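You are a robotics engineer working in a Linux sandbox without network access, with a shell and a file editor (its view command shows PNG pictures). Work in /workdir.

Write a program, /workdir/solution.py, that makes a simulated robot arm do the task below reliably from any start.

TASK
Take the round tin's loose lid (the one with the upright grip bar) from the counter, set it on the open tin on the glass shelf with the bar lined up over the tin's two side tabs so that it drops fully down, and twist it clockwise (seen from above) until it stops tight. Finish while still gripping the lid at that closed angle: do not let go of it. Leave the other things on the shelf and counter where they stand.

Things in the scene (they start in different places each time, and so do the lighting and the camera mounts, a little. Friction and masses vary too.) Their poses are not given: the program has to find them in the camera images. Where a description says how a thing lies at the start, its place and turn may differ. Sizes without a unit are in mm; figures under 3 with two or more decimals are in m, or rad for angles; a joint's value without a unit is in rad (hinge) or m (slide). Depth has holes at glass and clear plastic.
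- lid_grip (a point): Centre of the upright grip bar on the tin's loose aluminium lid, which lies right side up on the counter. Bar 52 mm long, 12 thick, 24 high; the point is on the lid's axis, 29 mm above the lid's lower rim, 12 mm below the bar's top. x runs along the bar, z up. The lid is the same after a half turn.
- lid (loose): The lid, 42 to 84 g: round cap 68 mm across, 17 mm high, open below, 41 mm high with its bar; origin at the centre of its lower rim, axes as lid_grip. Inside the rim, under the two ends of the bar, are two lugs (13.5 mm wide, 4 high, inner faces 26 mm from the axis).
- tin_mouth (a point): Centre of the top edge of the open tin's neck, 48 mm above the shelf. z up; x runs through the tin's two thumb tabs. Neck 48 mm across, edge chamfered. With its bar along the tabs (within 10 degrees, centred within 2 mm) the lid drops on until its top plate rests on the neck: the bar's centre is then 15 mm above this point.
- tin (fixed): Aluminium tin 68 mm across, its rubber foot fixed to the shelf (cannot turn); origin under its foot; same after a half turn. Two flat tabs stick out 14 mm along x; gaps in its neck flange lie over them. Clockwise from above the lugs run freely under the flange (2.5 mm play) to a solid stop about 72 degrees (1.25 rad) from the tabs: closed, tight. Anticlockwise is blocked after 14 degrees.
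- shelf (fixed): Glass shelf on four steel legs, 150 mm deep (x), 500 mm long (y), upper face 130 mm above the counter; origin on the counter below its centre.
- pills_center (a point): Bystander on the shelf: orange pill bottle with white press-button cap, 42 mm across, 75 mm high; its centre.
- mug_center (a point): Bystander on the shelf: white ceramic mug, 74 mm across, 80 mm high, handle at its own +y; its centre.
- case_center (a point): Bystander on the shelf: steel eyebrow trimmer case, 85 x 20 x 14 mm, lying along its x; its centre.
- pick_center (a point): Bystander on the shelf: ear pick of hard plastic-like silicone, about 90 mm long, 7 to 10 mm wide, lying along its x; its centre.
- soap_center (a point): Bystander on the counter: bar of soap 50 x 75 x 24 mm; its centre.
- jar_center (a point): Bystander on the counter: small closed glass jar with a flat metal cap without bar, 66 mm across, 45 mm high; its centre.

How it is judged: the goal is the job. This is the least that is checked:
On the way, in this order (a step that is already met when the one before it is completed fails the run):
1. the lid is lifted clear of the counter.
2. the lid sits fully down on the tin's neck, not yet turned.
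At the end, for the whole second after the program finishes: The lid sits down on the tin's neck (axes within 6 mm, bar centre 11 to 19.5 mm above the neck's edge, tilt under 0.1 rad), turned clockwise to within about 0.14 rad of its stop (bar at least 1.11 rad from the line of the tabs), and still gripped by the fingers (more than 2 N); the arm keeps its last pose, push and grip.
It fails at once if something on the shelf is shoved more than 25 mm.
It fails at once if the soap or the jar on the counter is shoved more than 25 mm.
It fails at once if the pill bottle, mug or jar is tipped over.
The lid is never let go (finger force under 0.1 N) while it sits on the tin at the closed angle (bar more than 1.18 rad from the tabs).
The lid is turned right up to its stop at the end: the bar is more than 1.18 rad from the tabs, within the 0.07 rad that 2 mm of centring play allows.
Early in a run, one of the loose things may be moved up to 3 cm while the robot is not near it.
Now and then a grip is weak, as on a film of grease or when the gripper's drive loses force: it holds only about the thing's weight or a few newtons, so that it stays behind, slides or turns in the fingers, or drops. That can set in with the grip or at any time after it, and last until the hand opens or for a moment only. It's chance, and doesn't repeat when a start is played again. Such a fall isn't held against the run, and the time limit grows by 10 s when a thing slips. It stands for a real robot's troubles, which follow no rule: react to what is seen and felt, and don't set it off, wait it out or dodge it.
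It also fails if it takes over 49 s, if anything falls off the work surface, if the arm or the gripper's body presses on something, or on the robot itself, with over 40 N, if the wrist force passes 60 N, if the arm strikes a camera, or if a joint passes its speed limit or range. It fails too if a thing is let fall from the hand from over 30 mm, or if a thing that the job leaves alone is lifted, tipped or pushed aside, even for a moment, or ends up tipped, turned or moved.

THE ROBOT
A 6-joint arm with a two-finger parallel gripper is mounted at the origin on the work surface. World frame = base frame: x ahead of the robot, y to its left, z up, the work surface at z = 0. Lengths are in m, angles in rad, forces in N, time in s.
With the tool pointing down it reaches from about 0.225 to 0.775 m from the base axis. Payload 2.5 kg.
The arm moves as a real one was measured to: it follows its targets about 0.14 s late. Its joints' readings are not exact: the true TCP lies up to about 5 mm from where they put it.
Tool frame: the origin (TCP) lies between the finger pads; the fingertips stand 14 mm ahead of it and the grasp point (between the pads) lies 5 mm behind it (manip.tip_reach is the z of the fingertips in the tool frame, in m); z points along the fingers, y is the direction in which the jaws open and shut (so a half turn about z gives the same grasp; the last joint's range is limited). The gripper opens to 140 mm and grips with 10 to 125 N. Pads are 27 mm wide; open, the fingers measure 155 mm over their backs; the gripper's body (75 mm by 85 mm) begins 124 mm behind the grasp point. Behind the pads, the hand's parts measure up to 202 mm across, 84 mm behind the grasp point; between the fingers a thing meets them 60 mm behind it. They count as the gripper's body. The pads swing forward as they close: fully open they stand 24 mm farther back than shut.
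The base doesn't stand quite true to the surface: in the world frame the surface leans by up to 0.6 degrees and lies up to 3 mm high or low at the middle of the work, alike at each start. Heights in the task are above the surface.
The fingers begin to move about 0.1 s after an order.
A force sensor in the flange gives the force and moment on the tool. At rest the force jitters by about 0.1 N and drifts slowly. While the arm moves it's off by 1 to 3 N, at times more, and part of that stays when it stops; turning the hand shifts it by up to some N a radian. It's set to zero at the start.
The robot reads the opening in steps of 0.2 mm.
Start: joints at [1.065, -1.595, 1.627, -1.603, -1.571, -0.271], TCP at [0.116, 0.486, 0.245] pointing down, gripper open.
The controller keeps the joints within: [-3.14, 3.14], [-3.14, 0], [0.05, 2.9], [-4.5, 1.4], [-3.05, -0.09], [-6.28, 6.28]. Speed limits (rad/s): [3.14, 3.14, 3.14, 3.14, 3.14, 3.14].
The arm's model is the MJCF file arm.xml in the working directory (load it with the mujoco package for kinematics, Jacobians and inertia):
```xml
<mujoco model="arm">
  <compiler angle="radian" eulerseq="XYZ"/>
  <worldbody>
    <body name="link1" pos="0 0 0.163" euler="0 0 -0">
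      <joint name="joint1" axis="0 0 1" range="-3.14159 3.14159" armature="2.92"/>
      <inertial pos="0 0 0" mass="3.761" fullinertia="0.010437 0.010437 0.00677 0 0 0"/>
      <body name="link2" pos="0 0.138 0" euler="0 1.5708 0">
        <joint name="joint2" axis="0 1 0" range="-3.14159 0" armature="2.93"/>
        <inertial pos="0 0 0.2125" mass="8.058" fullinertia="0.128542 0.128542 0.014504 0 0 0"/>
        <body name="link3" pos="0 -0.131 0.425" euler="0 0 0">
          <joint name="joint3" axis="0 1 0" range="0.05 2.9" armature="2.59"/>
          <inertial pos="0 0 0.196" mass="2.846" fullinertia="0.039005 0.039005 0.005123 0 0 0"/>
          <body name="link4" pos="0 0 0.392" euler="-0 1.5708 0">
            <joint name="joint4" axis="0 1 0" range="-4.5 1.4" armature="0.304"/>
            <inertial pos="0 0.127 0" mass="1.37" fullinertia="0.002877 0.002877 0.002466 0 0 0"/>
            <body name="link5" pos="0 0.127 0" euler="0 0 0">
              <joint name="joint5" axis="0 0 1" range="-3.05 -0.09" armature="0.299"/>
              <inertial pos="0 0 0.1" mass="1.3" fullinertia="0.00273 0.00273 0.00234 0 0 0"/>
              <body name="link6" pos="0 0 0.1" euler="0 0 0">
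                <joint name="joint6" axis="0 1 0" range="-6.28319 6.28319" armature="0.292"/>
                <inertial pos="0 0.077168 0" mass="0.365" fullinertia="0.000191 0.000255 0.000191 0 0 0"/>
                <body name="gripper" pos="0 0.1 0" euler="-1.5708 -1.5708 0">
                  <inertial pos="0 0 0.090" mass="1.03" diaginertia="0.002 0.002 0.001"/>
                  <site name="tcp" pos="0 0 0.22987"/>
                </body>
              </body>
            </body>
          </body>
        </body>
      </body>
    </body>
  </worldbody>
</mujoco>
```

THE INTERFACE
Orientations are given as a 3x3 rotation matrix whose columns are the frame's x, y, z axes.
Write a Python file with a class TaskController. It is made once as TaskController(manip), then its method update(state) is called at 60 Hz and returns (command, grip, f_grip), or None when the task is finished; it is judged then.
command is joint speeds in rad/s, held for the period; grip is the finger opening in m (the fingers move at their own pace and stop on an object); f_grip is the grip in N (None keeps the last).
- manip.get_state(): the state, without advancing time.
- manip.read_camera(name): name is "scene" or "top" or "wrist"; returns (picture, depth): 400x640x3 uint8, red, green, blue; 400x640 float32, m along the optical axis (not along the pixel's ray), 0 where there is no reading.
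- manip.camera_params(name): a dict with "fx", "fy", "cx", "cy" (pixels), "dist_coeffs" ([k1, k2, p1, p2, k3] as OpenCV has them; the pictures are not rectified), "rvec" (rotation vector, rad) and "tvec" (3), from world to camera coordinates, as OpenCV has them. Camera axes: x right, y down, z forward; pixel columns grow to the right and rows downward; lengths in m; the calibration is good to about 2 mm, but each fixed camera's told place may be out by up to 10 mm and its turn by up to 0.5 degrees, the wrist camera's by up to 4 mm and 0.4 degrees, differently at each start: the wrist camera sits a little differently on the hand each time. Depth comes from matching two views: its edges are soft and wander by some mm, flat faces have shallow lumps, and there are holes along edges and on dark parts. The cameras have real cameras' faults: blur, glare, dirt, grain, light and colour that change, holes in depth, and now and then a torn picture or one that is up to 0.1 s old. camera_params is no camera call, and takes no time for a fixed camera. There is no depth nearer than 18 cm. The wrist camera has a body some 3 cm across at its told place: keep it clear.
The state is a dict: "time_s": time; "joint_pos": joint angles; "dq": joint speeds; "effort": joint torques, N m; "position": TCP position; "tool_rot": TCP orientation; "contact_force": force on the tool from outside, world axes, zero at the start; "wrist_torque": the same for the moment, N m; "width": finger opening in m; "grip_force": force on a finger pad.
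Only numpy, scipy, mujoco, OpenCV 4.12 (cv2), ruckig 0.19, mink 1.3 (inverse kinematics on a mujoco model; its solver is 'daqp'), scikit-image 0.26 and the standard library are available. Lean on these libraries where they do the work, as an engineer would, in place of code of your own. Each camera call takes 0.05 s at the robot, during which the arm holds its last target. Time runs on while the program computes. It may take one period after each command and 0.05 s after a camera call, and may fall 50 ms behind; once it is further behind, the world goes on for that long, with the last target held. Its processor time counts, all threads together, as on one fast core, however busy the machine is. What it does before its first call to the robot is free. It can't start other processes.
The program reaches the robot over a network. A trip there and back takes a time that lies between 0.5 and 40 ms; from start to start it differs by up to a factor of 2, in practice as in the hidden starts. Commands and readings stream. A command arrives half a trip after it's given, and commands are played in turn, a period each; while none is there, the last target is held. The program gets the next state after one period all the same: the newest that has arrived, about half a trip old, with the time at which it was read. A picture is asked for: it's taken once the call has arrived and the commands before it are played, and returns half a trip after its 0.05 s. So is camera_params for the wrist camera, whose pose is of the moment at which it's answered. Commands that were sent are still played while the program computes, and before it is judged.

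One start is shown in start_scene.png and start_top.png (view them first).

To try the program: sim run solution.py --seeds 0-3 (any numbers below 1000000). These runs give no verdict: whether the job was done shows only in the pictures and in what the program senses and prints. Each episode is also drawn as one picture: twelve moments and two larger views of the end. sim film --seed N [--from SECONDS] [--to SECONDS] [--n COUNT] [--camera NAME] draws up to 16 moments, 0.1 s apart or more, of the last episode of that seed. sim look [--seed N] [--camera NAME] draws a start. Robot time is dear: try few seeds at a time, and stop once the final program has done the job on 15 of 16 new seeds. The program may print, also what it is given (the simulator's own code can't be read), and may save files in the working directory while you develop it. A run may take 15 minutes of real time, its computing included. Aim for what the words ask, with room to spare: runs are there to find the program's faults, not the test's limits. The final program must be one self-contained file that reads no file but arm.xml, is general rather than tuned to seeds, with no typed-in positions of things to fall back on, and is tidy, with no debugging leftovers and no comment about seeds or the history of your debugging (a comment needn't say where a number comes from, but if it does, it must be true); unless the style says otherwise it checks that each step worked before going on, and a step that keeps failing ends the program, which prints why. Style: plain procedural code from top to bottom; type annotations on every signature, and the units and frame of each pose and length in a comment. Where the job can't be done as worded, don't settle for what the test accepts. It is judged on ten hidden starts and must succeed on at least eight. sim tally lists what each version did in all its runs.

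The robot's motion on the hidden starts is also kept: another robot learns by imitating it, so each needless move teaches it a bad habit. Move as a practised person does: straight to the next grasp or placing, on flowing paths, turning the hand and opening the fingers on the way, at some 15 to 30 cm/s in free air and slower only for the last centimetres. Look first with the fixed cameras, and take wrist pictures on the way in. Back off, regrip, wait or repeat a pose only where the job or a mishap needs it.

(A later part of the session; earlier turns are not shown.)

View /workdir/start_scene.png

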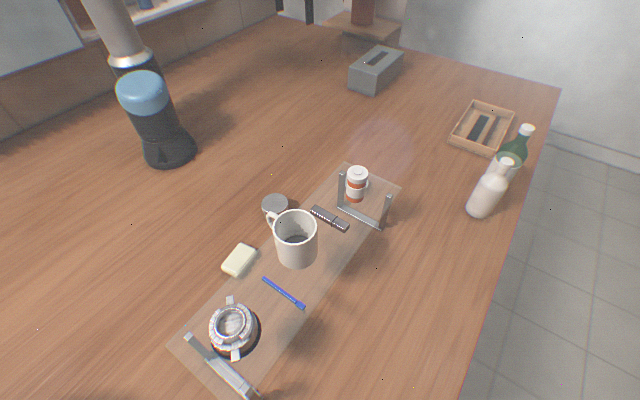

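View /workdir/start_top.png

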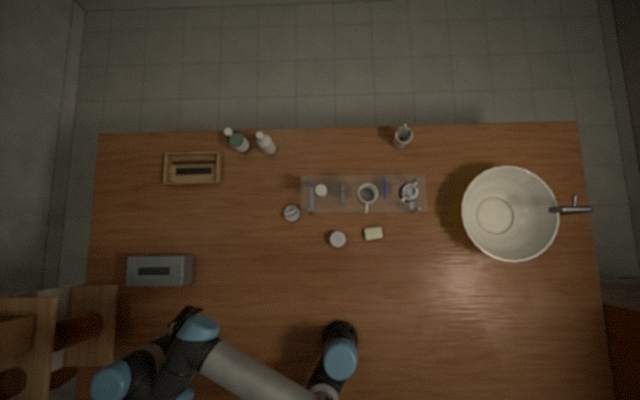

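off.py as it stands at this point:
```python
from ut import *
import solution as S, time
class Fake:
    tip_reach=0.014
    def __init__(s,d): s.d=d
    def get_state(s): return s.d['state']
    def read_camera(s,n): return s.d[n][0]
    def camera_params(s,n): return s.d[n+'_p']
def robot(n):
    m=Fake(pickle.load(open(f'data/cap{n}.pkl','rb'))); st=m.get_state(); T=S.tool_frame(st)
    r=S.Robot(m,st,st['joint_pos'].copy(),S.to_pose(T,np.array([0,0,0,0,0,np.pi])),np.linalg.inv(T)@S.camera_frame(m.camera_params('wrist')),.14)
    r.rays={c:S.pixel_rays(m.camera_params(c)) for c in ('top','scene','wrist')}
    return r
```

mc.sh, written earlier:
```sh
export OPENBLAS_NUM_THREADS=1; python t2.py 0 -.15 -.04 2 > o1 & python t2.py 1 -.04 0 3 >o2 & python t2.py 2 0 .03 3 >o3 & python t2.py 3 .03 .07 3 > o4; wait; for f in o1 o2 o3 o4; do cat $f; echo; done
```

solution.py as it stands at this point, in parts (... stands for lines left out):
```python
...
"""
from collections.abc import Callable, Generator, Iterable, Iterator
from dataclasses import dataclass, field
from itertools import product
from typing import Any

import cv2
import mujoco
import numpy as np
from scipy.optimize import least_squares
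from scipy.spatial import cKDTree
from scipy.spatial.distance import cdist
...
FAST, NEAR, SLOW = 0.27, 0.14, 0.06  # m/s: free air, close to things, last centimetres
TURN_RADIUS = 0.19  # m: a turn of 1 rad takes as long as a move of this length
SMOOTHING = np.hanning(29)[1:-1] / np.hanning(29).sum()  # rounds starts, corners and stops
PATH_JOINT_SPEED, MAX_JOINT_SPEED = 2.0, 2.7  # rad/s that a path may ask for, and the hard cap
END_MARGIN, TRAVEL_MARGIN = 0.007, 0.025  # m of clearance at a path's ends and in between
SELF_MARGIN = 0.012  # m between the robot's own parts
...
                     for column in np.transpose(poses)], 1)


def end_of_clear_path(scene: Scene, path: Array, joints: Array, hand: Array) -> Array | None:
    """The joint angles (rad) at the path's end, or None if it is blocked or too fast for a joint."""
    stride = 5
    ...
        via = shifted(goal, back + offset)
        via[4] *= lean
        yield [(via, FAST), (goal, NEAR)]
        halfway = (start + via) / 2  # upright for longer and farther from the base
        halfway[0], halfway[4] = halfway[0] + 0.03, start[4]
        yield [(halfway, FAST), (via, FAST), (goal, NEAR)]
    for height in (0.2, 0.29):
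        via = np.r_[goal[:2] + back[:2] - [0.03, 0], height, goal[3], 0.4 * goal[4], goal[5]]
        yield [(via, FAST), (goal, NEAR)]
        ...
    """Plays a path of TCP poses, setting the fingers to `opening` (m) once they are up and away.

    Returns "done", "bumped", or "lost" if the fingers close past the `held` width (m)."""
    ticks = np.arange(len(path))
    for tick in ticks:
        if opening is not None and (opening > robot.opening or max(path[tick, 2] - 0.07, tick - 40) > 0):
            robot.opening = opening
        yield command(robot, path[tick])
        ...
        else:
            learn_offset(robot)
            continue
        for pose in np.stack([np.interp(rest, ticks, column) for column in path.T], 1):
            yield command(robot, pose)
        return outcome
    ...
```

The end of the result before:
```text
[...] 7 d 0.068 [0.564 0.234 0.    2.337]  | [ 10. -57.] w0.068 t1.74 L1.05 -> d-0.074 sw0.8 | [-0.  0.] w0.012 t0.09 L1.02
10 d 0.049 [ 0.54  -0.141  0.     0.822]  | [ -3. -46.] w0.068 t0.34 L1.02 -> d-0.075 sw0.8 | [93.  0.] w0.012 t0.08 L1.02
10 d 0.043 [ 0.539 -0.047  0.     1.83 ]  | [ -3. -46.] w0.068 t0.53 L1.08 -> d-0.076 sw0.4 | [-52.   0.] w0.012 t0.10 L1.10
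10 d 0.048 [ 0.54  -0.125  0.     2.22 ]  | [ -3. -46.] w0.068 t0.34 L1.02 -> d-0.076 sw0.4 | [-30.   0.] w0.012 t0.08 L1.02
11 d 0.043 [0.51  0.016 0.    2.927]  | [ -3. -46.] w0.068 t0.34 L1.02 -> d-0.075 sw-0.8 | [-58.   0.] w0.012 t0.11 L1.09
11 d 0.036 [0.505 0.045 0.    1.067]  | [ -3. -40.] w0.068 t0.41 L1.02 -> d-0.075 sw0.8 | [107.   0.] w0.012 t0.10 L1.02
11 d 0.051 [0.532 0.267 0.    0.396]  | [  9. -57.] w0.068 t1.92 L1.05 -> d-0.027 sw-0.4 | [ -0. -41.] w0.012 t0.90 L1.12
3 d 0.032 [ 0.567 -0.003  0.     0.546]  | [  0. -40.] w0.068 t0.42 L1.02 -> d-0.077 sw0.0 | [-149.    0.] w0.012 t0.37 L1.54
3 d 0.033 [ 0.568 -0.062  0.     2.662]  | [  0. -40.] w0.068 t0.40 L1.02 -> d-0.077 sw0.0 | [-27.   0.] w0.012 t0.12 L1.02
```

```bash
cd /workdir; cat > t7.py <<'E'
from off import *
import collections
np.set_printoptions(precision=3,suppress=True,linewidth=200)
for n,l in ((11,[.493,-.035,2.773]),(0,[.544,.084,.296]),(7,[.552,.278,2.473]),(4,[.5308,-.0248,0])):
    r=robot(n); sc=S.survey(r); sc.lid=np.array([l[0],l[1],0,l[2],0,0]); t=time.time(); g=S.plan_grasp(r,sc,False); e=g.way_out[-1]
    sc.lid=S.to_pose(S.to_frame(e)@g.hold,sc.lid); r.pose=e; q=S.room_at(sc,g.way_down[-1],S.hand_balls(r,.09))[1]
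    for p in g.way_out: q=S.solve_ik(p,q)
    r.joints=q; print(n,g.way_down[-1],e,q,sc.caution,time.time()-t); sc.caution=0
    for pose,w,j in S.grasp_options(r,sc,True)[:3]:
        hand=S.hand_balls(r,w+.028); look=next(S.look_outs(pose)); out=[]
        for legs in S.routes_in(sc,e,look):
            path=S.make_path(e,legs); q=r.joints; why='ok'
            for i in range(5,len(path),5):
                q0=q;q=S.solve_ik(path[i],q); c=S.clearance(sc,q,hand)
                if c<.008: why='c%d:%.3f'%(i,c);break
                if abs(q-q0).max()>2*5/60: why='v%d'%i;break
            out.append(why)
        print('  ',pose,S.sees_lid(r,sc,look),out)
E
OPENBLAS_NUM_THREADS=1 python t7.py
```

```text
11 [ 0.497 -0.04   0.02  -0.89  -1.082  3.142] [ 0.396  0.005  0.025 -0.89  -1.082  3.142] [ 0.386 -1.012  2.656 -3.714 -2.577  0.997] 0.0 0.3802499771118164
   [ 0.392  0.01   0.04  -0.369  0.     3.142] True ['v25', 'v25', 'v25', 'v35', 'v35', 'v30', 'v40', 'v40', 'v35', 'v25', 'v25', 'v25']
   [ 0.392  0.01   0.043 -0.369 -0.209  3.142] True ['v25', 'v25', 'v25', 'v35', 'v35', 'v30', 'v40', 'v40', 'v35', 'v25', 'v25', 'v25']
   [ 0.392  0.01   0.043 -0.369  0.209  3.142] True ['v25', 'v25', 'v25', 'v35', 'v35', 'v30', 'v40', 'v40', 'v40', 'v25', 'v25', 'v25']
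0 [ 0.551  0.084  0.021 -0.061 -0.995  3.142] [ 0.414  0.132  0.026 -0.461 -0.995  3.142] [ 0.537 -1.058  2.658 -3.867 -2.353  0.701] 0.0 0.44497036933898926
   [ 0.408  0.135  0.04  -0.104  0.     3.142] True ['v20', 'v20', 'v20', 'v30', 'v30', 'v30', 'v35', 'v35', 'v35', 'v20', 'v20', 'v20']
   [ 0.408  0.135  0.043 -0.104 -0.209  3.142] True ['v20', 'v20', 'v20', 'v30', 'v30', 'v30', 'v35', 'v35', 'v35', 'v20', 'v20', 'v20']
   [ 0.408  0.135  0.043 -0.104  0.209  3.142] True ['v20', 'v20', 'v20', 'v30', 'v30', 'v30', 'v35', 'v35', 'v35', 'v20', 'v20', 'v20']
7 [0.558 0.282 0.02  3.735 1.082 3.142] [0.428 0.286 0.025 4.135 1.082 3.142] [-0.358 -1.03   2.79  -3.72  -0.532 -4.268] -0.004 2.953688859939575
   [0.424 0.281 0.04  2.873 0.    3.142] True ['v20', 'v20', 'v20', 'c20:-1.000', 'c20:-1.000', 'c20:-1.000', 'c10:-1.000', 'c10:-1.000', 'c10:-1.000', 'v20', 'v20', 'v20']
   [0.424 0.281 0.04  6.015 0.    3.142] True ['v20', 'v20', 'v20', 'v25', 'v25', 'v25', 'c10:-1.000', 'c10:-1.000', 'c10:-1.000', 'v20', 'v20', 'v20']
   [0.424 0.281 0.043 2.873 0.209 3.142] True ['v20', 'v20', 'v20', 'c20:-1.000', 'c20:-1.000', 'c20:-1.000', 'c10:-1.000', 'c10:-1.000', 'c10:-1.000', 'v20', 'v20', 'v20']
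4 [ 0.538 -0.027  0.021 -0.262 -0.995  3.142] [ 0.396 -0.019  0.026 -1.062 -0.995  3.142] [ 0.304 -1.213  2.6   -3.262 -2.534  1.206] 0.0 0.40157580375671387
   [ 0.393 -0.013  0.04  -0.8    0.     3.142] True ['ok', 'ok', 'ok', 'ok', 'ok', 'v35', 'ok', 'ok', 'ok', 'ok', 'ok', 'ok']
   [ 0.393 -0.013  0.043 -0.8   -0.209  3.142] True ['ok', 'ok', 'ok', 'ok', 'ok', 'v35', 'ok', 'ok', 'v40', 'ok', 'ok', 'ok']
   [ 0.393 -0.013  0.04  -3.942  0.     3.142] True ['ok', 'ok', 'ok', 'v30', 'v30', 'v30', 'v30', 'v30', 'v30', 'ok', 'ok', 'ok']
```

```bash
cd /workdir; python - <<'E'
s=open('solution.py').read()
def rep(a,b):
    global s
    assert s.count(a)==1,(s.count(a),a); s=s.replace(a,b)
def block(a,b,new):
    global s
    i=s.index(a); j=s.index(b,i); s=s[:i]+new+s[j:]
block("def end_of_clear_path(","# ------",'''def resample(path: Array, ticks: Array) -> Array:
    """The path's poses at fractional period numbers."""
    return np.stack([np.interp(ticks, np.arange(len(path)), column) for column in path.T], 1)


def vet_path(scene: Scene, path: Array, joints: Array, hand: Array) -> tuple[Array, Array] | None:
    """The path, slowed where a joint would hurry, and its final joint angles; None if it is blocked."""
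    if room_at(scene, path[-1], hand)[0] < END_MARGIN:
        return None
    start_margin = min(END_MARGIN, clearance(scene, joints, hand) - 0.002)
    ticks, stretches = np.r_[0:len(path) - 1:5, len(path) - 1], [1.0]
    for before, tick in pairwise(ticks):
        previous, joints = joints, solve_ik(path[tick], joints)
        from_start, from_end = np.linalg.norm(path[[0, -1], :3] - path[tick, :3], axis=1)
        margin = min(TRAVEL_MARGIN, END_MARGIN + 0.08 * from_end, start_margin + 0.08 * from_start)
        if joints is None or clearance(scene, joints, hand) < margin:
            return None
        stretches.append(max(np.abs(joints - previous).max() / ((tick - before) * DT * PATH_JOINT_SPEED), 1))
    if max(stretches) > 2.5:
        return None
    stretch = gaussian_filter1d(np.interp(np.arange(len(path)), ticks, maximum_filter1d(stretches, 3)), 4)
    times = np.cumsum(stretch) - stretch[0]
    return resample(path, np.interp(np.arange(np.ceil(times[-1]) + 1), times, np.arange(len(path)))), joints


def first_clear(scene: Scene, start: Array, joints: Array, hand: Array,
                routes: Iterable[list[Leg]]) -> tuple[Array, Array] | None:
    """The path and final joint angles (rad) of the first free route from the TCP pose `start`."""
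    for legs in routes:
        found = vet_path(scene, make_path(start, legs), joints, hand)
        if found is not None:
            return found
    return None


''')
rep("from itertools import product","from itertools import pairwise, product")
rep("from scipy.optimize","from scipy.ndimage import gaussian_filter1d, maximum_filter1d\nfrom scipy.optimize")
rep("= 2.0, 2.7","= 1.7, 2.7")
rep("""    ticks = np.arange(len(path))
    for tick in ticks:
        if opening""","""    for tick in range(len(path)):
        if opening""")
rep("np.stack([np.interp(rest, ticks, column) for column in path.T], 1)","resample(path, rest)")
rep('''        halfway = (start + via) / 2  # upright for longer and farther from the base
        halfway[0], halfway[4] = halfway[0] + 0.03, start[4]
        yield [(halfway, FAST), (via, FAST), (goal, NEAR)]
''','''        halfway = (start + via) / 2  # upright for longer and farther from the base
        halfway[0], halfway[4] = halfway[0] + 0.03, start[4]
        yield [(halfway, FAST), (via, FAST), (goal, NEAR)]
''')
open('solution.py','w').write(s)
E
bash mc.sh | grep -c NONE; cat o3 o4 | grep -e NONE -e 't[1-9]'; cat solution.py | sed -n 1,330p
```

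```bash
cd /workdir; sed -n 330,800p solution.py
```

```text
1
2 d 0.012 [ 0.478 -0.23   0.     1.087]  | [ -3. -32.] w0.068 t1.23 L1.02 -> d-0.077 sw0.0 | [62.  0.] w0.012 t0.11 L1.02
0 d 0.030 [0.52  0.218 0.    0.937]  NONE 0 5 t3.98
"""Take the lid from the counter, seat it on the tin on the glass shelf and twist it tight.

The fixed cameras give the layout. The wrist camera measures the lid just before the grasp,
and then the tin and the held lid in one picture, so that its own errors cancel. The hand
leans as far as it must to reach a lid that lies by or under the shelf. Seating and twisting
are guided by the wrist force.

Units are m, rad, N and s. A "pose" is [x, y, z, yaw, pitch, roll] (Z-Y-X Euler angles), a
"frame" a 4x4 matrix; both are in the world frame unless a comment says otherwise. The lid's
frame is at the centre of its lower rim and the tin's at the centre of its mouth.
"""
from collections.abc import Callable, Generator, Iterable, Iterator
from dataclasses import dataclass, field
from itertools import pairwise, product
from typing import Any

import cv2
import mujoco
import numpy as np
from scipy.ndimage import gaussian_filter1d, maximum_filter1d
from scipy.optimize import least_squares
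from scipy.spatial import cKDTree
from scipy.spatial.distance import cdist
from scipy.spatial.transform import Rotation

cv2.setNumThreads(1)

Array = np.ndarray
Command = tuple[Array, float, float]  # joint speeds rad/s, finger opening m, grip N
Steps = Generator[Command, None, Any]
Leg = tuple[Array, float]  # TCP pose to go to, speed on the way there m/s

# The things, m, each in its own frame.
LID_RADIUS, LID_HEIGHT = 0.034, 0.017
BAR_HALF = np.array([0.026, 0.006, 0.012])
BAR_CENTRE = 0.029  # above the lid's rim
SEAT_DEPTH = 0.014  # of the seated lid's rim below the tin's mouth
SHELF_HALF = np.array([0.075, 0.25])
SHELF_TOP, SHELF_UNDERSIDE = 0.130, 0.122  # above the counter
MOUTH_HEIGHT = SHELF_TOP + 0.048  # above the counter
SUPPORTS = (0.0, SHELF_TOP, MOUTH_HEIGHT - SEAT_DEPTH / 2)  # heights at which a dropped lid may lie
STOP_ANGLE = 1.25  # rad clockwise from the tabs

# Motion.
DT = 1 / 60  # s
FAST, NEAR, SLOW = 0.27, 0.14, 0.06  # m/s: free air, close to things, last centimetres
TURN_RADIUS = 0.19  # m: a turn of 1 rad takes as long as a move of this length
SMOOTHING = np.hanning(29)[1:-1] / np.hanning(29).sum()  # rounds starts, corners and stops
PATH_JOINT_SPEED, MAX_JOINT_SPEED = 1.7, 2.7  # rad/s that a path may ask for, and the hard cap
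END_MARGIN, TRAVEL_MARGIN = 0.007, 0.025  # m of clearance at a path's ends and in between
SELF_MARGIN = 0.012  # m between the robot's own parts
GRIP, PINCH = 60.0, 25.0  # N on the bar, N on the cap's sides
JAW_ROOM = 0.028  # m that the fingers open wider than what they are to grip
BUMP = 14.0  # N on the hand that stops a move in free air
PRESS = 4.0  # N that keep the lid down on the tin
GIVE = 0.0003  # m/s per N by which the hand yields on the tin
TIGHT = 0.45  # N m about the tin's axis that mean the lid has met its stop
TRIES = 4

MODEL = mujoco.MjModel.from_xml_path("arm.xml")
DATA = mujoco.MjData(MODEL)


class Failure(Exception):
    """A step that cannot be made to work; ends the program."""


@dataclass
class Robot:
    manip: Any
    state: dict[str, Any]
    joints: Array  # commanded joint angles, rad
    pose: Array  # commanded TCP pose
    mount: Array  # wrist camera's frame in the tool frame
    opening: float  # commanded finger opening, m
    grip: float = GRIP  # commanded, N
    rays: dict[str, Array] = field(default_factory=dict)  # per camera: pixel rays at depth 1
    # The force sensor's offset, N: one part that turns with the tool, then one in world axes.
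    offset: Array = field(default_factory=lambda: np.zeros(6))
    offset_covariance: Array = field(default_factory=lambda: 25 * np.eye(6))


@dataclass
class View:
    picture: Array
    points: Array  # 400 x 640 x 3, m, world; NaN where there is no depth
    camera: Array  # the camera's frame
    matrix: Array  # 3x3 intrinsics, pixels


@dataclass
class Scene:
    shelf: Array  # frame on the counter below the shelf's centre
    tin: Array  # pose
    lid: Array  # pose
    obstacles: cKDTree | None = None  # points on everything but the lid and the counter, m, world
    bumps: int = 0  # unforeseen contacts so far
    caution: float = 0.0  # m of extra clearance that plans keep


@dataclass
class Grasp:
    hold: Array  # the lid's frame in the tool frame
    width: float  # of the lid between the pads, m
    way_in: Array | None  # TCP poses per period to a look-out, if the lid must be looked at first
    way_down: Array  # the same from there to the grasp
    way_out: Array | None  # the same for sliding the lid out from under the shelf, if need be


# ---------------------------------------------------------------- geometry

def to_frame(pose: Array) -> Array:
    frame, quat, matrix = np.eye(4), np.zeros(4), np.zeros(9)
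    mujoco.mju_euler2Quat(quat, np.array(pose[3:], float), "zyx")
    mujoco.mju_quat2Mat(matrix, quat)
    frame[:3, :3], frame[:3, 3] = matrix.reshape(3, 3), pose[:3]
    return frame


def to_pose(frame: Array, near: Array) -> Array:
    """The frame as a pose whose angles are within half a turn of those of the pose `near`."""
    angles = Rotation.from_matrix(frame[:3, :3]).as_euler("ZYX")
    return np.r_[frame[:3, 3], near[3:] + (angles - near[3:] + np.pi) % (2 * np.pi) - np.pi]


def inside(frame: Array, points: Array) -> Array:
    """World points (m) in the given frame."""
    return (points - frame[:3, 3]) @ frame[:3, :3]


def outside(frame: Array, points: Array) -> Array:
    """Points (m) of the given frame in the world."""
    return points @ frame[:3, :3].T + frame[:3, 3]


def shifted(pose: Array, offset: Array | list[float]) -> Array:
    """The pose moved by a world offset, m."""
    return pose + np.r_[offset, 0, 0, 0]


def grid(*axes: Iterable[float]) -> Array:
    """Every combination of the axes' values, one to a row."""
    return np.stack(np.meshgrid(*axes, indexing="ij"), -1).reshape(-1, len(axes))


def tool_frame(state: dict[str, Any]) -> Array:
    frame = np.eye(4)
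    frame[:3, :3], frame[:3, 3] = state["tool_rot"], state["position"]
    return frame


def solve_ik(pose: Array, seed: Array) -> Array | None:
    """Joint angles (rad) near `seed` for a TCP pose, or None if it is out of reach."""
    goal, jacobian, error = to_frame(pose), np.zeros((6, 6)), np.zeros(6)
    quat = np.zeros(4)
    DATA.qpos[:] = seed
    for _ in range(25):
        mujoco.mj_kinematics(MODEL, DATA)
        error[:3] = pose[:3] - DATA.site_xpos[0]
        mujoco.mju_mat2Quat(quat, (goal[:3, :3] @ DATA.site_xmat[0].reshape(3, 3).T).ravel())
        mujoco.mju_quat2Vel(error[3:], quat, 1.0)
        if np.abs(error).max() < 1e-5:
            return DATA.qpos.copy()
        mujoco.mj_comPos(MODEL, DATA)
        mujoco.mj_jacSite(MODEL, DATA, jacobian[:3], jacobian[3:], 0)
        change = np.linalg.lstsq(jacobian, error, rcond=1e-4)[0]
        DATA.qpos[:] += change * min(1.0, 0.5 / np.abs(change).max())
    return None


# ---------------------------------------------------------------- clearance

def balls(start: tuple[float, ...], end: tuple[float, ...], radius: float, count: int) -> Array:
    """A row of balls [x, y, z, radius], m."""
    return np.c_[np.linspace(start, end, count), np.full(count, radius)]


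def ring(axis: int, along: float, radius: float, size: float) -> Array:
    """Balls of radius `size` on a circle round a coordinate axis, `along` it; all in m."""
    angles = np.arange(12) * np.pi / 6
    centres = np.insert(radius * np.c_[np.cos(angles), np.sin(angles)], axis, along, axis=1)
    return np.c_[centres, np.full(12, size)]


ARM_BALLS = {  # m, each in its link's frame; the rings are the rims of the joint housings
    "link1": np.r_[balls((0, 0, -0.13), (0, 0, 0.01), 0.065, 6), ring(2, 0.055, 0.042, 0.02)],
    "link2": np.r_[balls((0, -0.07, 0), (0, 0.02, 0), 0.061, 5), ring(1, 0.055, 0.042, 0.02),
                   balls((0, 0, 0.03), (0, 0, 0.425), 0.056, 13)],
    "link3": balls((0, 0, 0), (0, 0, 0.392), 0.044, 13),
    "link4": np.r_[balls((0, -0.03, 0), (0, 0.127, 0), 0.042, 8), ring(1, -0.047, 0.025, 0.017)],
    "link5": np.r_[balls((0, 0, -0.015), (0, 0, 0.1), 0.042, 6), ring(2, -0.045, 0.025, 0.017)],
    "link6": np.r_[balls((0, -0.02, 0), (0, 0.1, 0), 0.042, 5), ring(1, -0.047, 0.025, 0.017)],
}
LID_BALLS = ring(2, 0.01, 0.025, 0.01)  # m, lid's frame


def hand_balls(robot: Robot, opening: float, hold: Array | None = None) -> Array:
    """Balls (m, tool frame) round the hand, and round the lid if it has the frame `hold` in it."""
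    parts = [balls((0, 0, -0.165), (0, 0, -0.23), 0.045, 3), np.r_[robot.mount[:3, 3], 0.024][None],
             np.c_[grid([-0.02, 0.02], [-0.022, 0.022], [-0.147]), np.full(4, 0.021)]]
    for side in (-1, 1):
        pad = side * opening / 2
        parts += [balls((0, pad, -0.002), (0, pad, -0.047), 0.014, 4),
                  balls((0, pad, -0.068), (0, side * 0.015, -0.13), 0.017, 4),
                  balls((0, pad + side * 0.019, -0.07), (0, side * 0.052, -0.15), 0.017, 6)]
    if hold is not None:
        parts.append(np.c_[outside(hold, LID_BALLS[:, :3]), LID_BALLS[:, 3]])
    return np.concatenate(parts)


def world_balls(joints: Array, hand: Array) -> list[Array]:
    """Balls (m, world) of the six links and of the hand."""
    DATA.qpos[:] = joints
    mujoco.mj_kinematics(MODEL, DATA)
    parts = [(DATA.body(name), local) for name, local in ARM_BALLS.items()]
    return [np.c_[local[:, :3] @ part.xmat.reshape(3, 3).T + part.xpos, local[:, 3]]
            for part, local in parts + [(DATA.site("tcp"), hand)]]


def gaps(first: Array, second: Array) -> Array:
    """Distances (m) between two sets of balls."""
    return cdist(first[:, :3], second[:, :3]) - first[:, 3:] - second[:, 3]


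def clearance(scene: Scene, joints: Array | None, hand: Array) -> float:
    """Room (m) between robot and obstacles; negative if the robot cannot stand like this."""
    if joints is None:
        return -1.0
    if ((joints < MODEL.jnt_range[:, 0] + 0.04) | (joints > MODEL.jnt_range[:, 1] - 0.04)).any():
        return -1.0
    parts = world_balls(joints, hand)
    moving = np.concatenate(parts[2:])
    own = min(gaps(np.concatenate(parts[:2]), np.concatenate(parts[3:])).min(),
              gaps(parts[0], parts[2]).min(), gaps(parts[2], parts[6]).min())
    floor = moving[:, 2] - moving[:, 3] + np.where(moving[:, 3] > 0.015, -0.012, 0.008)
    if own < SELF_MARGIN or floor.min() < 0:
        return -1.0
    distance = scene.obstacles.query(moving[:, :3], distance_upper_bound=0.075)[0]
    return min(float((distance - moving[:, 3]).min()) - scene.caution, 0.03)


def room_at(scene: Scene, pose: Array, hand: Array) -> tuple[float, Array | None]:
    """The clearance (m) and the elbow-up joint angles (rad) at a TCP pose."""
    wrist = outside(to_frame(pose), np.array([0, 0, -0.33]))
    base = np.arctan2(wrist[1], wrist[0]) - 0.35
    joints = solve_ik(pose, np.array([base, -1.5, 1.9, -1.97, -1.57, base - pose[3]]))
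    return clearance(scene, joints, hand), joints


def make_path(start: Array, legs: list[Leg]) -> Array:
    """TCP poses, one per period, that flow from the pose `start` along the legs."""
    poses, times = [start], [0.0]
    for pose, speed in legs:
        change = pose - poses[-1]
        length = max(np.linalg.norm(change[:3]), TURN_RADIUS * np.linalg.norm(change[3:]), 1e-6)
        poses.append(pose)
        times.append(times[-1] + length / speed)
    pad = len(SMOOTHING) - 1
    ticks = np.arange(1 - pad, np.ceil(times[-1] / DT) + pad + 1) * DT
    return np.stack([np.convolve(np.interp(ticks, times, column), SMOOTHING, "valid")
                     for column in np.transpose(poses)], 1)


def resample(path: Array, ticks: Array) -> Array:
    """The path's poses at fractional period numbers."""
    return np.stack([np.interp(ticks, np.arange(len(path)), column) for column in path.T], 1)


def vet_path(scene: Scene, path: Array, joints: Array, hand: Array) -> tuple[Array, Array] | None:
    """The path, slowed where a joint would hurry, and its final joint angles; None if it is blocked."""
    if room_at(scene, path[-1], hand)[0] < END_MARGIN:
        return None
    start_margin = min(END_MARGIN, clearance(scene, joints, hand) - 0.002)
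    ticks, stretches = np.r_[0:len(path) - 1:5, len(path) - 1], [1.0]
    for before, tick in pairwise(ticks):
        previous, joints = joints, solve_ik(path[tick], joints)
        from_start, from_end = np.linalg.norm(path[[0, -1], :3] - path[tick, :3], axis=1)
        margin = min(TRAVEL_MARGIN, END_MARGIN + 0.08 * from_end, start_margin + 0.08 * from_start)
        if joints is None or clearance(scene, joints, hand) < margin:
            return None
        stretches.append(max(np.abs(joints - previous).max() / ((tick - before) * DT * PATH_JOINT_SPEED), 1))
    if max(stretches) > 2.5:
        return None
    stretch = gaussian_filter1d(np.interp(np.arange(len(path)), ticks, maximum_filter1d(stretches, 3)), 4)
    times = np.cumsum(stretch) - stretch[0]
    return resample(path, np.interp(np.arange(np.ceil(times[-1]) + 1), times, np.arange(len(path)))), joints


def first_clear(scene: Scene, start: Array, joints: Array, hand: Array,
                routes: Iterable[list[Leg]]) -> tuple[Array, Array] | None:
    """The path and final joint angles (rad) of the first free route from the TCP pose `start`."""
    for legs in routes:
        found = vet_path(scene, make_path(start, legs), joints, hand)
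        if found is not None:
            return found
    return None


# ---------------------------------------------------------------- seeing

def camera_frame(params: dict[str, Any]) -> Array:
    frame = np.eye(4)
    frame[:3, :3], frame[:3, 3] = Rotation.from_rotvec(params["rvec"]).as_matrix(), params["tvec"]
    return np.linalg.inv(frame)


def camera_matrix(params: dict[str, Any]) -> Array:
    return np.array([[params["fx"], 0, params["cx"]], [0, params["fy"], params["cy"]], [0, 0, 1]])


def pixel_rays(params: dict[str, Any]) -> Array:
    """Each pixel's ray at depth 1, camera frame."""
    pixels = grid(range(400), range(640))[:, None, ::-1].astype(np.float32)
    rays = cv2.undistortPoints(pixels, camera_matrix(params), np.asarray(params["dist_coeffs"]))
    return np.dstack([rays.reshape(400, 640, 2), np.ones((400, 640), np.float32)])


def take_view(robot: Robot, name: str) -> View:
    """One picture. A fixed camera's heights are reckoned from the counter as that camera sees it."""
    picture, depth = robot.manip.read_camera(name)
    if name == "wrist":
        robot.state = robot.manip.get_state()
        camera, matrix = tool_frame(robot.state) @ robot.mount, np.eye(3)
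    else:
        params = robot.manip.camera_params(name)
        camera, matrix = camera_frame(params), camera_matrix(params)
    points = cv2.transform(robot.rays[name] * np.where(depth > 0, depth, np.nan)[..., None], camera[:3])
    if name != "wrist":
        sample = points[::6, ::6].reshape(-1, 3)
        sample = sample[np.hypot(sample[:, 0], sample[:, 1]) < 0.8]
```

```text
        sample = sample[np.hypot(sample[:, 0], sample[:, 1]) < 0.8]
        basis, plane = np.c_[sample[:, :2], np.ones(len(sample))], np.zeros(3)
        for band in (0.03, 0.01, 0.005):
            flat = np.abs(sample[:, 2] - basis @ plane) < band
            plane = np.linalg.lstsq(basis[flat], sample[flat, 2])[0]
        points[..., 2] -= points[..., 0] * plane[0] + points[..., 1] * plane[1] + plane[2]
        camera[2, 3] -= plane @ np.r_[camera[:2, 3], 1]
    return View(picture, points, camera, matrix)


def calibrate_mount(robot: Robot) -> None:
    """Corrects the wrist camera's place by where it sees the inner faces of the wide open pads."""
    view = take_view(robot, "wrist")
    points = inside(tool_frame(robot.state), view.points.reshape(-1, 3))
    tip = robot.manip.tip_reach - 0.024
    errors = []
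    for side in (-1, 1):
        pad = points - [0, side * robot.state["width"] / 2, tip]
        pad = pad[(np.abs(pad - [0, 0, -0.008]) < [0.02, 0.008, 0.016]).all(1)]
        if len(pad) < 200:
            return
        face = pad[np.abs(pad[:, 1] - np.median(pad[:, 1])) < 0.001]
        errors.append([np.percentile(face[:, 0], [4, 96]).mean(), np.median(face[:, 1]),
                       np.percentile(face[:, 2], 99)])
    robot.mount[:3, 3] -= np.clip(np.mean(errors, 0), -0.005, 0.005)


def in_reach(points: Array, low: float, high: float) -> Array:
    """The points (m, world) ahead of the robot and between two heights, as a list."""
    points = points.reshape(-1, 3)
    points = points[(points[:, 2] > low) & (points[:, 2] < high)]
    return points[(np.abs(points[:, 0] - 0.55) < 0.4) & (np.abs(points[:, 1]) < 0.55)]


CELL = 0.0025  # m, of the maps below
MAP_CORNER, MAP_SHAPE = np.array([0.15, -0.55]), (320, 440)  # m, world x and y; cells


def to_map(points: Array) -> Array:
    """The number of points (m, world) in each cell."""
    cells = np.floor((points[:, :2] - MAP_CORNER) / CELL).astype(int)
    cells = cells[((cells >= 0) & (cells < MAP_SHAPE)).all(1)]
    counts = np.bincount(np.ravel_multi_index(cells.T, MAP_SHAPE), minlength=np.prod(MAP_SHAPE))
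    return counts.reshape(MAP_SHAPE).astype(np.float32)


def find_shelf(view: View, near: Array | None) -> Array:
    """The shelf's pose, `near` a pose if given: the rectangle through which nothing lower has depth."""
    eye, points = view.camera[:3, 3], view.points.reshape(-1, 3)
    points = points[points[:, 2] < 0.1]
    level = (SHELF_TOP + SHELF_UNDERSIDE) / 2
    seen = to_map(eye + (points - eye) * (eye[2] - level) / (eye[2] - points[:, 2:]))
    offsets = grid(np.arange(-50, 51), np.arange(-112, 113)) * CELL
    barred = False if near is None else cv2.dilate(to_map(near[None]), np.ones((25, 25))) == 0

    def match(yaw: float) -> tuple[float, Array]:
        x, y = np.abs(offsets @ to_frame(np.r_[0, 0, 0, yaw, 0, 0])[:2, :2]).T
        out = np.maximum(x - SHELF_HALF[0], y - SHELF_HALF[1])
        kernel = np.where(out < 0, -2.0, out < 0.012).reshape(101, 225).astype(np.float32)
        score = np.where(barred, -np.inf, cv2.filter2D(seen, -1, kernel, borderType=cv2.BORDER_CONSTANT))
        cell = np.array(np.unravel_index(score.argmax(), MAP_SHAPE))
        return score.max(), np.r_[MAP_CORNER + (cell + 0.5) * CELL, 0, yaw, 0, 0]

    if near is None:
        near = max(map(match, np.radians(np.arange(-12, 13, 3))), key=lambda result: result[0])[1]
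    score, pose = max(map(match, near[3] + np.radians([-1, 0, 1])), key=lambda result: result[0])
    if score <= 0:
        raise Failure("the shelf is not in view")
    return pose


def solid(*excess: Array) -> Array:
    """Signed distance to a block, from how far the points lie outside each pair of its faces."""
    stack = np.array(excess)
    return np.sqrt((np.maximum(stack, 0) ** 2).sum(0)) + np.minimum(stack.max(0), 0)


def lid_distance(points: Array) -> Array:
    """Signed distance (m) of points in the lid's frame to the lid."""
    x, y, z = points.T
    cap = solid(np.hypot(x, y) - LID_RADIUS, z - LID_HEIGHT)
    bar = solid(np.abs(x) - BAR_HALF[0], np.abs(y) - BAR_HALF[1], z - BAR_CENTRE - BAR_HALF[2])
    return np.minimum(cap, bar)


def lying_lid_distance(points: Array) -> Array:
    """The same for the lid together with the surface it lies on."""
    return np.minimum(lid_distance(points), points[:, 2])


def tin_distance(points: Array) -> Array:
    """Signed distance (m) of points in the tin's frame to its body, floor, neck, flange and tabs."""
    x, y, z = np.abs(points[:, 0]), np.abs(points[:, 1]), points[:, 2]
    r = np.hypot(x, y)
    return np.min([solid(r - 0.0335, z + 0.0155), solid(r - 0.022, z + 0.0135),
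                   solid(np.abs(r - 0.0217) - 0.002, z),
                   solid(np.abs(r - 0.026) - 0.0035, np.abs(z + 0.0045) - 0.002, 0.469 * x - 0.883 * y),
                   solid(x - 0.048, y - 0.0065, np.abs(z + 0.018) - 0.0015)], 0)


def fit(points: Array, distance: Callable[[Array], Array], guess: Array, noise: float,
        free: tuple[int, ...] = (0, 1, 2, 3), count: int = 700) -> Array:
    """The pose near `guess` that puts about `count` of the points on a shape.

    `noise` (m) is how far off a good point may lie. Only the pose's `free` entries change."""
    points = points[::len(points) // count + 1]
    scale = np.diag([0.001, 0.001, 0.001, 0.03, 0.03, 0.03])[:, free]

    def residuals(change: Array) -> Array:
        return np.r_[distance(inside(to_frame(guess + scale @ change), points)) / noise, 0.05 * change]

    result = least_squares(residuals, np.zeros(len(free)), loss="cauchy", x_scale=3, ftol=1e-4, max_nfev=14)
    return guess + scale @ result.x


def best_yaw(points: Array, distance: Callable[[Array], Array], guess: Array, noise: float) -> Array:
    """The pose `guess` with the yaw at which the points best fit the shape."""
    points = points[::len(points) // 700 + 1]
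    poses = [np.r_[guess[:3], yaw, 0, 0] for yaw in np.arange(18) * np.pi / 18]
    return min(poses, key=lambda pose: np.log1p(
        (distance(inside(to_frame(pose), points)) / noise) ** 2).sum())


def clumps(points: Array, shortest: float, longest: float) -> list[Array]:
    """The groups of neighbouring points (m, world) whose length, strays aside, is in a range, m."""
    labels = cv2.connectedComponents(cv2.dilate((to_map(points) > 0).astype(np.uint8), np.ones((3, 3))))[1]
    cells = np.minimum(((points[:, :2] - MAP_CORNER) / CELL).astype(int), np.array(MAP_SHAPE) - 1)
    label = labels[cells[:, 0], cells[:, 1]]
    groups = [points[label == each] for each in np.flatnonzero(np.bincount(label) >= 10)]
    lengths = [2 * np.percentile(np.linalg.norm(g[:, :2] - np.median(g[:, :2], 0), axis=1), 90) for g in groups]
    return [group for group, length in zip(groups, lengths) if shortest < length < longest]


def around(points: Array, centre: Array, radius: float) -> Array:
    """The points within a horizontal distance (m) of a centre; all in the same frame."""
    return points[np.hypot(points[:, 0] - centre[0], points[:, 1] - centre[1]) < radius]


def find_tin(view: View, near: Array, radius: float, noise: float) -> Array | None:
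    """The tin's pose within `radius` (m) of the world point `near`; `noise` (m) is the depth's."""
    points = around(in_reach(view.points, SHELF_TOP + 0.012, MOUTH_HEIGHT + 0.022), near, radius + 0.05)
    best, found = 0.7, None
    for clump in clumps(points[points[:, 2] > MOUTH_HEIGHT - 0.016], 0.035, 0.11):
        own = around(points, np.median(clump, 0), 0.052)
        top = np.percentile(own[:, 2], 93)
        if abs(top - MOUTH_HEIGHT) > 0.015:
            continue
        pose = np.r_[own[own[:, 2] > top - 0.007, :2].mean(0), top, 0, 0, 0]
        for count in (400, 2500):
            pose = fit(own, tin_distance, best_yaw(own, tin_distance, pose, 2 * noise), noise, count=count)
        share = np.mean(np.abs(tin_distance(inside(to_frame(pose), own))) < 2 * noise)
        if share > best:
            best, found = share, pose
    return found


def find_lid(view: View, support: float, noise: float, near: Array) -> Array | None:
    """The pose of the upright lid on a surface `support` m high; `noise` (m) is the depth's.

    The search begins at the world point `near`."""
    points = in_reach(view.points, support - 0.018, support + 0.065)
    bars = clumps(points[points[:, 2] > support + 0.028], 0.015, 0.07)
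    for bar in sorted(bars, key=lambda bar: np.linalg.norm(bar[0, :2] - near[:2])):
        rim = np.percentile(bar[:, 2], 80) - BAR_CENTRE - BAR_HALF[2]
        pose = np.r_[np.median(bar[:, :2], 0), rim, 0, 0, 0]
        own = around(points, pose, 0.048)
        if abs(rim - support) > 0.013 or np.mean(np.abs(own[:, 2] - rim - LID_HEIGHT) < 0.006) < 0.12:
            continue
        pose = best_yaw(own, lying_lid_distance, pose, 2 * noise)
        pose = fit(own, lying_lid_distance, pose, 2 * noise)
        own = around(points, pose, LID_RADIUS + 0.012)
        if len(own) < 50:
            continue
        pose = fit(own, lying_lid_distance, pose, noise, tuple(range(6 if support > 0 else 4)), 2000)
        local = inside(to_frame(pose), own)
        fitting = local[np.abs(lying_lid_distance(local)) < 2 * noise, 2]
        on_bar, on_cap = (fitting > 0.03).sum(), (np.abs(fitting - LID_HEIGHT) < 0.005).sum()
        if len(fitting) > 0.78 * len(own) and min(on_bar, on_cap) > max(0.04 * len(own), 8):
            return pose
    return None


def find_hold(robot: Robot, view: View, hold: Array, width: float) -> Array | None:
    """The held lid's frame in the tool frame, or None if it is not there.

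    From the frame `hold` it can only have slid between the pads or swung about the jaws' axis."""
    points = inside(tool_frame(robot.state), view.points[140:330, 220:460].reshape(-1, 3))
    points = points[np.linalg.norm(points - outside(hold, np.array([0, 0, 0.015])), axis=1) < 0.055]
    finger = np.abs(np.abs(points[:, 1]) - width / 2 - 0.006) < 0.009
    points = points[~(finger & (np.abs(points[:, 0]) < 0.017) & (points[:, 2] < 0.017))]
    if len(points) < 300:
        return None

    def distance(moved: Array) -> Array:
        return lid_distance(inside(hold, moved))

    for slide, swing in product((0.0, 0.01), (0.0, -0.3, 0.3)):
        slip = np.r_[-slide * hold[:3, 2], 0, swing, 0]
        for noise, count in ((0.003, 400), (0.0007, 2500)):
            slip = fit(points, distance, slip, noise, (0, 1, 2, 4), count)
        if np.mean(np.abs(distance(inside(to_frame(slip), points))) < 0.0015) > 0.75:
            return to_frame(slip) @ hold
    return None


def guess_lid_under_glass(views: list[View], shelf: Array) -> Array:
    """A rough lid pose where depth is blind: the greyest disc on the counter under the shelf."""
    xs, ys = np.arange(-0.11, 0.09, 0.004), np.arange(-0.2, 0.2, 0.004)  # m, shelf's frame
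    spots = outside(shelf, grid(xs, ys, [LID_HEIGHT]))
    score = np.zeros(len(spots), np.float32)
    for view in views:
        pixels = inside(view.camera, spots) @ view.matrix.T
        column, row = np.clip(np.rint(pixels[:, :2] / pixels[:, 2:]), 0, (639, 399)).astype(int).T
        colour = cv2.blur(view.picture, (3, 3))[row, column].astype(float)
        warmth = (colour[:, 0] - colour[:, 2]) / (colour.sum(1) + 1)
        hidden = cv2.dilate((view.points[..., 2] > 0.1).astype(np.uint8), np.ones((3, 3)))[row, column]
        bright = colour.sum(1) > 0.5 * np.median(colour.sum(1))
        glass = np.isnan(view.points[row, column, 2]) & (hidden == 0) & bright
        if glass.any():
            grey = np.clip(1 - warmth / np.median(warmth[glass]), 0, 1)
            score += np.where(glass, grey - 0.2, 0)
    disc = cv2.getStructuringElement(cv2.MORPH_ELLIPSE, (17, 17)).astype(np.float32)
    score = cv2.filter2D(score.reshape(len(xs), len(ys)), -1, disc, borderType=cv2.BORDER_CONSTANT)
    return np.r_[spots[score.argmax(), :2], 0, to_pose(shelf, np.zeros(6))[3:]]


def map_obstacles(robot: Robot, scene: Scene, views: list[View]) -> None:
    """Fills in the scene's obstacles: the shelf, the fixed cameras and all that these see."""
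    clouds = []
    for view in views:
        height = np.nan_to_num(view.points[..., 2], nan=-1.0)
        steep = cv2.dilate(height, np.ones((3, 3))) - height > 0.025  # soft edges make stray points
        clouds.append(in_reach(view.points[(height > 0.014) & ~steep], 0.0, 0.35))
    cells = np.rint(np.concatenate(clouds) / 0.006).astype(int)
    points = cells[np.unique(cells @ [1000000, 1000, 1], return_index=True)[1]] * 0.006
    points = points[cKDTree(points).query(points, k=[7])[0][:, 0] < 0.0105]  # no lone points
    own = np.concatenate(world_balls(robot.state["joint_pos"], hand_balls(robot, robot.state["width"])))
    points = points[(cdist(points, own[:, :3]) - own[:, 3]).min(1) > 0.03]
    on_lid = np.linalg.norm(points - scene.lid[:3], axis=1) < 0.058
    on_tin = np.linalg.norm(points[:, :2] - scene.tin[:2], axis=1) < 0.06
    points[on_tin, 2] = np.minimum(points[on_tin, 2], MOUTH_HEIGHT - 0.015)  # the pads work here
    points = points[~on_lid]
    on_shelf = (np.abs(inside(scene.shelf, points)[:, :2]) < SHELF_HALF + 0.04).all(1)
    base = np.where(on_shelf & (points[:, 2] > 0.1), SHELF_TOP, 0.0)
    sides = [np.c_[points[::3, :2], base[::3] + share * (points[::3, 2] - base[::3])]
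             for share in (0.25, 0.5, 0.75)]
    glass = grid(np.linspace(-0.075, 0.075, 21), np.linspace(-0.25, 0.25, 71), [SHELF_UNDERSIDE, SHELF_TOP])
    legs = grid([-0.066, -0.054, 0.054, 0.066], [-0.231, -0.219, 0.219, 0.231], np.arange(0, 0.125, 0.008))
    rails = grid(np.linspace(-0.066, 0.066, 19), [-0.231, -0.219, 0.219, 0.231], [0.003])
    cameras = [view.camera[:3, 3] + grid(*[(-0.05, 0, 0.05)] * 3) for view in views]
    scene.obstacles = cKDTree(np.concatenate([points, *sides, *cameras,
                                              outside(scene.shelf, np.r_[glass, legs, rails])]))


def survey(robot: Robot) -> Scene:
    """The layout, from the two fixed cameras."""
    top, side = take_view(robot, "top"), take_view(robot, "scene")
    from_top = find_shelf(top, None)
    from_side = find_shelf(side, from_top)
    shelf = (from_top + from_side) / 2
    for view, seen in ((top, from_top), (side, from_side)):  # halves the cameras' placing errors
        view.points += shelf[:3] - seen[:3]
        view.camera[:3, 3] += shelf[:3] - seen[:3]
    tin = find_tin(side, shelf, 0.25, 0.0015)
    if tin is None:
        tin = find_tin(top, shelf, 0.25, 0.003)
    if tin is None:
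        raise Failure("the tin is not in view")
    lid = find_lid(top, 0.0, 0.003, shelf)
    if lid is None:
        lid = find_lid(side, 0.0, 0.0015, shelf)
    if lid is None:
        lid = guess_lid_under_glass([top, side], to_frame(shelf))
    scene = Scene(to_frame(shelf), tin, lid)
    map_obstacles(robot, scene, [top, side])
    return scene


# ---------------------------------------------------------------- planning

def hand_pose(lid: Array, hold: Array, near: Array) -> Array:
    """The TCP pose that puts the lid, whose frame in the tool frame is `hold`, at the pose `lid`."""
    return to_pose(to_frame(lid) @ np.linalg.inv(hold), near)


def heading(pose: Array) -> Array:
    """The horizontal world direction of the pose's x axis; for the hand, the camera's side."""
    return np.array([np.cos(pose[3]), np.sin(pose[3]), 0])


def sees_lid(robot: Robot, scene: Scene, pose: Array) -> bool:
    """Whether, from a TCP pose, the wrist camera gets depth on the lid past glass and fingers."""
    camera = to_frame(pose) @ robot.mount
    spots = outside(to_frame(scene.lid), np.r_[[[0, 0, 0.041]], LID_BALLS[:, :3] + [0, 0, 0.012]])
    x, y, z = inside(camera, spots).T
    seen = (z > 0.19) & (np.abs(x) < 0.75 * z) & (y > -0.5 * z) & (y < 0.045 * z)
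    eye, spots = inside(scene.shelf, camera[:3, 3]), inside(scene.shelf, spots)
    for level in (SHELF_UNDERSIDE, SHELF_TOP):
        if spots[0, 2] < level < eye[2]:
            crossing = eye + (spots - eye) * (eye[2] - level) / (eye[2] - spots[:, 2:])
            seen &= (np.abs(crossing[:, :2]) > SHELF_HALF + 0.005).any(1)
    return bool(seen[0] and seen.mean() > 0.65)


def look_outs(grasp: Array) -> Iterator[Array]:
    """TCP poses on the way in to the TCP pose `grasp` to look at the lid from, the best first.

    A leaning hand may have to stand swung aside to keep its wrist off the robot's shoulder."""
    swings = (0.0, 0.3, -0.3, 0.55, -0.55) if abs(grasp[4]) > 0.5 else (0.0,)
    for swing, lean, back, aside in product(swings, (1.0, 0.8), (0.08, 0.06), (0.022, 0.005, 0.04)):
        pose = grasp + [0, 0, 0, swing, 0, 0]
        pose[:3] = outside(to_frame(pose), np.array([-aside, 0, -back]))
        pose[2], pose[4] = max(pose[2], grasp[2] + 0.015), pose[4] * lean
        yield pose


def routes_in(scene: Scene, start: Array, goal: Array) -> Iterator[list[Leg]]:
    """Ways from the TCP pose `start` to the look-out pose `goal`, the most direct first."""
    back = outside(to_frame(goal), np.array([0, 0, -0.04])) - goal[:3]
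    if start[2] < scene.lid[2] + 0.06:  # the fingers are down by the lid
        along = outside(to_frame(start), np.array([0, 0, -0.05])) - start[:3]
        for offset, lean in (([0, 0, 0.04], 0.65), ([0, 0, 0.04], 1.0), (along, 1.0), ([0, 0, 0.06], 0.4)):
            clear = shifted(start, offset)
            clear[4] *= lean
            for away in (0, 0.02, 0.05):
                yield [(clear, 0.7 * FAST), (shifted((clear + goal) / 2, [-away, 0, 0]), FAST), (goal, FAST)]
        return
    if np.linalg.norm(start[:3] - goal[:3]) < 0.12:
        yield [(goal, FAST)]
    for lean, offset in product((1.0, 0.6), ([0, 0, 0], [-0.04, 0, 0.02], [-0.07, 0, 0.05], [0, 0, 0.14])):
        via = shifted(goal, back + offset)
        via[4] *= lean
        yield [(via, FAST), (goal, NEAR)]
        halfway = (start + via) / 2  # upright for longer and farther from the base
        halfway[0], halfway[4] = halfway[0] + 0.03, start[4]
        yield [(halfway, FAST), (via, FAST), (goal, NEAR)]
    for height in (0.2, 0.29):
        via = np.r_[goal[:2] + back[:2] - [0.03, 0], height, goal[3], 0.4 * goal[4], goal[5]]
        yield [(via, FAST), (goal, NEAR)]
        over = np.r_[via[:2], max(start[2], height), via[3:]]
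        yield [(np.r_[start[:2], over[2], start[3:]], FAST), (over, FAST), (via, FAST), (goal, NEAR)]


def routes_out(scene: Scene, start: Array) -> Iterator[list[Leg]]:
    """Ways to slide the lid out from under the shelf from the TCP pose `start`, swinging the hand aside."""
    ahead, along = scene.shelf[:3, 0], scene.shelf[:3, 1]
    depth = inside(scene.shelf, start[:3])[0] + SHELF_HALF[0]
    lifted = shifted(start, [0, 0, 0.002])
    for asides, gap in product(((0, 0.04, -0.04), (0.09, -0.09)), (0.07, 0.045, 0.02)):
        for swing, aside in product((0, 0.4, -0.4, 0.8, -0.8), asides) if depth + gap > 0.02 else ():
            change = np.r_[aside * along - (depth + gap) * ahead + [0, 0, 0.003], swing, 0, 0]
            via = lifted + change / 2 + np.r_[0.3 * aside * along, 0, 0, 0]
            yield [(lifted, SLOW), (via, NEAR), (lifted + change, NEAR)]


def routes_down(grasp: Array) -> Iterator[list[Leg]]:
    """Ways from a look-out to the TCP pose `grasp`; they end along the fingers or sloping down."""
    along = outside(to_frame(grasp), np.array([0, 0, -0.028])) - grasp[:3]
    for offset in (along, along * [0.6, 0.6, 0] + [0, 0, 0.025]):
        yield [(shifted(grasp, offset), NEAR), (grasp, SLOW)]


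def routes_to_tin(scene: Scene, start: Array, goal: Array) -> Iterator[list[Leg]]:
    """Ways for the lid from the TCP pose `start` round the shelf's front edge to the pose `goal`."""
    ahead, along = scene.shelf[:3, 0], scene.shelf[:3, 1]
    start_x, start_y, _ = inside(scene.shelf, start[:3])
    goal_x, goal_y, _ = inside(scene.shelf, goal[:3])
    lift = (shifted(start, [0, 0, 0.015]), NEAR)
    last = 0.03 * (-ahead if goal_x > -SHELF_HALF[0] else along * np.sign(start_y - goal_y))
    if start[2] > SHELF_TOP:
        for height in np.maximum(start[2], goal[2] + np.array([0.0, 0.05])):
            yield [(np.r_[start[:2], height, start[3:]], NEAR), (np.r_[goal[:2], height, goal[3:]], FAST),
                   (goal, NEAR)]
        return
    for gap, rise, lean in product((0.065, 0.1), (0.0, 0.05), (1.0, 0.6, 0.25)):
        if lean < 1 and abs(start[4]) < 0.3:
            continue
        front = -SHELF_HALF[0] - gap
        out = shifted(start, ahead * min(front - start_x, 0) + [0, 0, 0.045])
        out[4] *= lean
        for share in (0.75, 0.3):
            gate = start + share * (goal - start)
            gate[:3] += ahead * min(front - inside(scene.shelf, gate[:3])[0], 0)
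            gate[2], gate[4] = goal[2] + rise, gate[4] * lean
            tail = [(gate, FAST), (shifted(goal, last + [0, 0, rise / 2]), FAST), (goal, NEAR)]
            yield [lift, (out, FAST), *tail]


def tin_look_out(seat: Array, hold: Array, near: Array) -> Array:
    """The TCP pose from which the tin shows just past the held lid; `seat` is the seated lid's pose."""
    pose = hand_pose(seat, hold, near)
    back = 0.076 - 0.05 * np.tan(pose[4] + 0.17)
    return shifted(pose, [0, 0, 0.05] - back * heading(pose))


def seated(tin: Array, yaw: float) -> Array:
    """The pose of the lid on the tin with its bar along the tabs, the way round nearest `yaw`."""
    turn = (tin[3] - yaw + np.pi / 2) % np.pi - np.pi / 2
    return np.r_[tin[:2], tin[2] - SEAT_DEPTH, yaw + turn, 0, 0]


def plan_carry(robot: Robot, scene: Scene, start: Array, joints: Array, hold: Array,
               width: float) -> Array | None:
    """A path from the TCP pose `start` to a look-out by the tin from which the twist can be done."""
    bare, laden = hand_balls(robot, width), hand_balls(robot, width, hold)
    lid_yaw = to_pose(to_frame(start) @ hold, start)[3]
    options = []
    for half_turns in (-1, 0, 1):
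        seat = seated(scene.tin, lid_yaw + half_turns * np.pi)
        near = start + [0, 0, 0, seat[3] - lid_yaw, 0, 0]
        twist = [hand_pose(seat - [0, 0, 0, turn, 0, 0], hold, near) for turn in (0, 0.45, 0.9, 1.35)]
        goal = tin_look_out(seat, hold, near)
        if all(room_at(scene, pose, bare)[0] > END_MARGIN for pose in [goal, *twist]):
            beyond = max((goal[:3] - scene.tin[:3]) @ scene.shelf[:3, 0], 0)
            outreach = max(-to_frame(pose)[0, 2] for pose in twist)
            options.append((abs(seat[3] - lid_yaw) + 25 * beyond + 2 * outreach, goal))
    for _, goal in sorted(options, key=lambda option: option[0]):
        found = first_clear(scene, start, joints, laden, routes_to_tin(scene, start, goal))
        if found is not None:
            return found[0]
    return None


def grasp_options(robot: Robot, scene: Scene, by_bar: bool) -> list[tuple[Array, float, Array]]:
    """The free grasps as (TCP pose, width in m, joint angles), the best first.

    The bar is taken by its sides or its ends. The round cap can be pinched from any direction."""
    bearing = np.arctan2(scene.lid[1], scene.lid[0]) - np.arctan2(robot.pose[1], robot.pose[0])
    near = robot.pose + [0, 0, 0, bearing / 2, 0, 0]
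    if by_bar:  # (yaw in the lid's frame, width, height of the pads' lowest corner, penalty)
        ways = [(quarter * np.pi / 2, 2 * BAR_HALF[1 - quarter % 2],
                 LID_HEIGHT + 0.004 - 0.002 * (quarter % 2), 0.45 * (quarter % 2)) for quarter in range(4)]
        leans = [0, -12, 12, -22, 22, -32, 32, -41, 41]
    else:
        facing = to_pose(scene.shelf, np.zeros(6))[3] - scene.lid[3]
        ways = [(facing + turn + flip, 2 * LID_RADIUS, 0.002, 0.0)
                for turn in np.radians(np.arange(-48, 49, 12)) for flip in (0, np.pi)]
        leans = [-32, 32, -40, 40, -46, 46, -52, 52, -57, 57, -62, 62, -67]
    options = []
    for yaw, width, corner, penalty in ways:
        hand = hand_balls(robot, width + JAW_ROOM)
        for lean in np.radians(leans):
            height = corner + robot.manip.tip_reach * np.cos(lean) + 0.0135 * abs(np.sin(lean))
            past = 0.0 if by_bar else -0.007 * np.sign(lean)  # open pads stand back
            local = np.array([past * np.cos(yaw), past * np.sin(yaw), height, yaw, lean, np.pi])
            pose = to_pose(to_frame(scene.lid) @ to_frame(local), near)
            room, joints = room_at(scene, pose, hand)
            if room > END_MARGIN:
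                cost = abs(lean) + penalty + 0.12 * abs(pose[3] - near[3]) + 30 * max(0.018 - room, 0)
                options.append((cost, pose, width, joints))
    return [option[1:] for option in sorted(options, key=lambda option: option[0])]


def plan_approach(robot: Robot, scene: Scene, grasp: Array, hand: Array,
                  measured: bool) -> tuple[Array | None, Array] | None:
    """Paths to a look-out and on to the TCP pose `grasp`; a `measured` lid needs no look-out."""
    if measured:
        down = first_clear(scene, robot.pose, robot.joints, hand, routes_down(grasp))
        return down and (None, down[0])
    for look in look_outs(grasp):
        if sees_lid(robot, scene, look):
            room, joints = room_at(scene, look, hand)
            down = room > END_MARGIN and first_clear(scene, look, joints, hand, routes_down(grasp))
            if down:
                way = first_clear(scene, robot.pose, robot.joints, hand, routes_in(scene, robot.pose, look))
                return way and (way[0], down[0])
    return None


def plan_slide(robot: Robot, scene: Scene, start: Array, joints: Array, hold: Array) -> Array | None:
    """A path from the TCP pose `start` that slides the lid to where the hand can rise off it."""
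```

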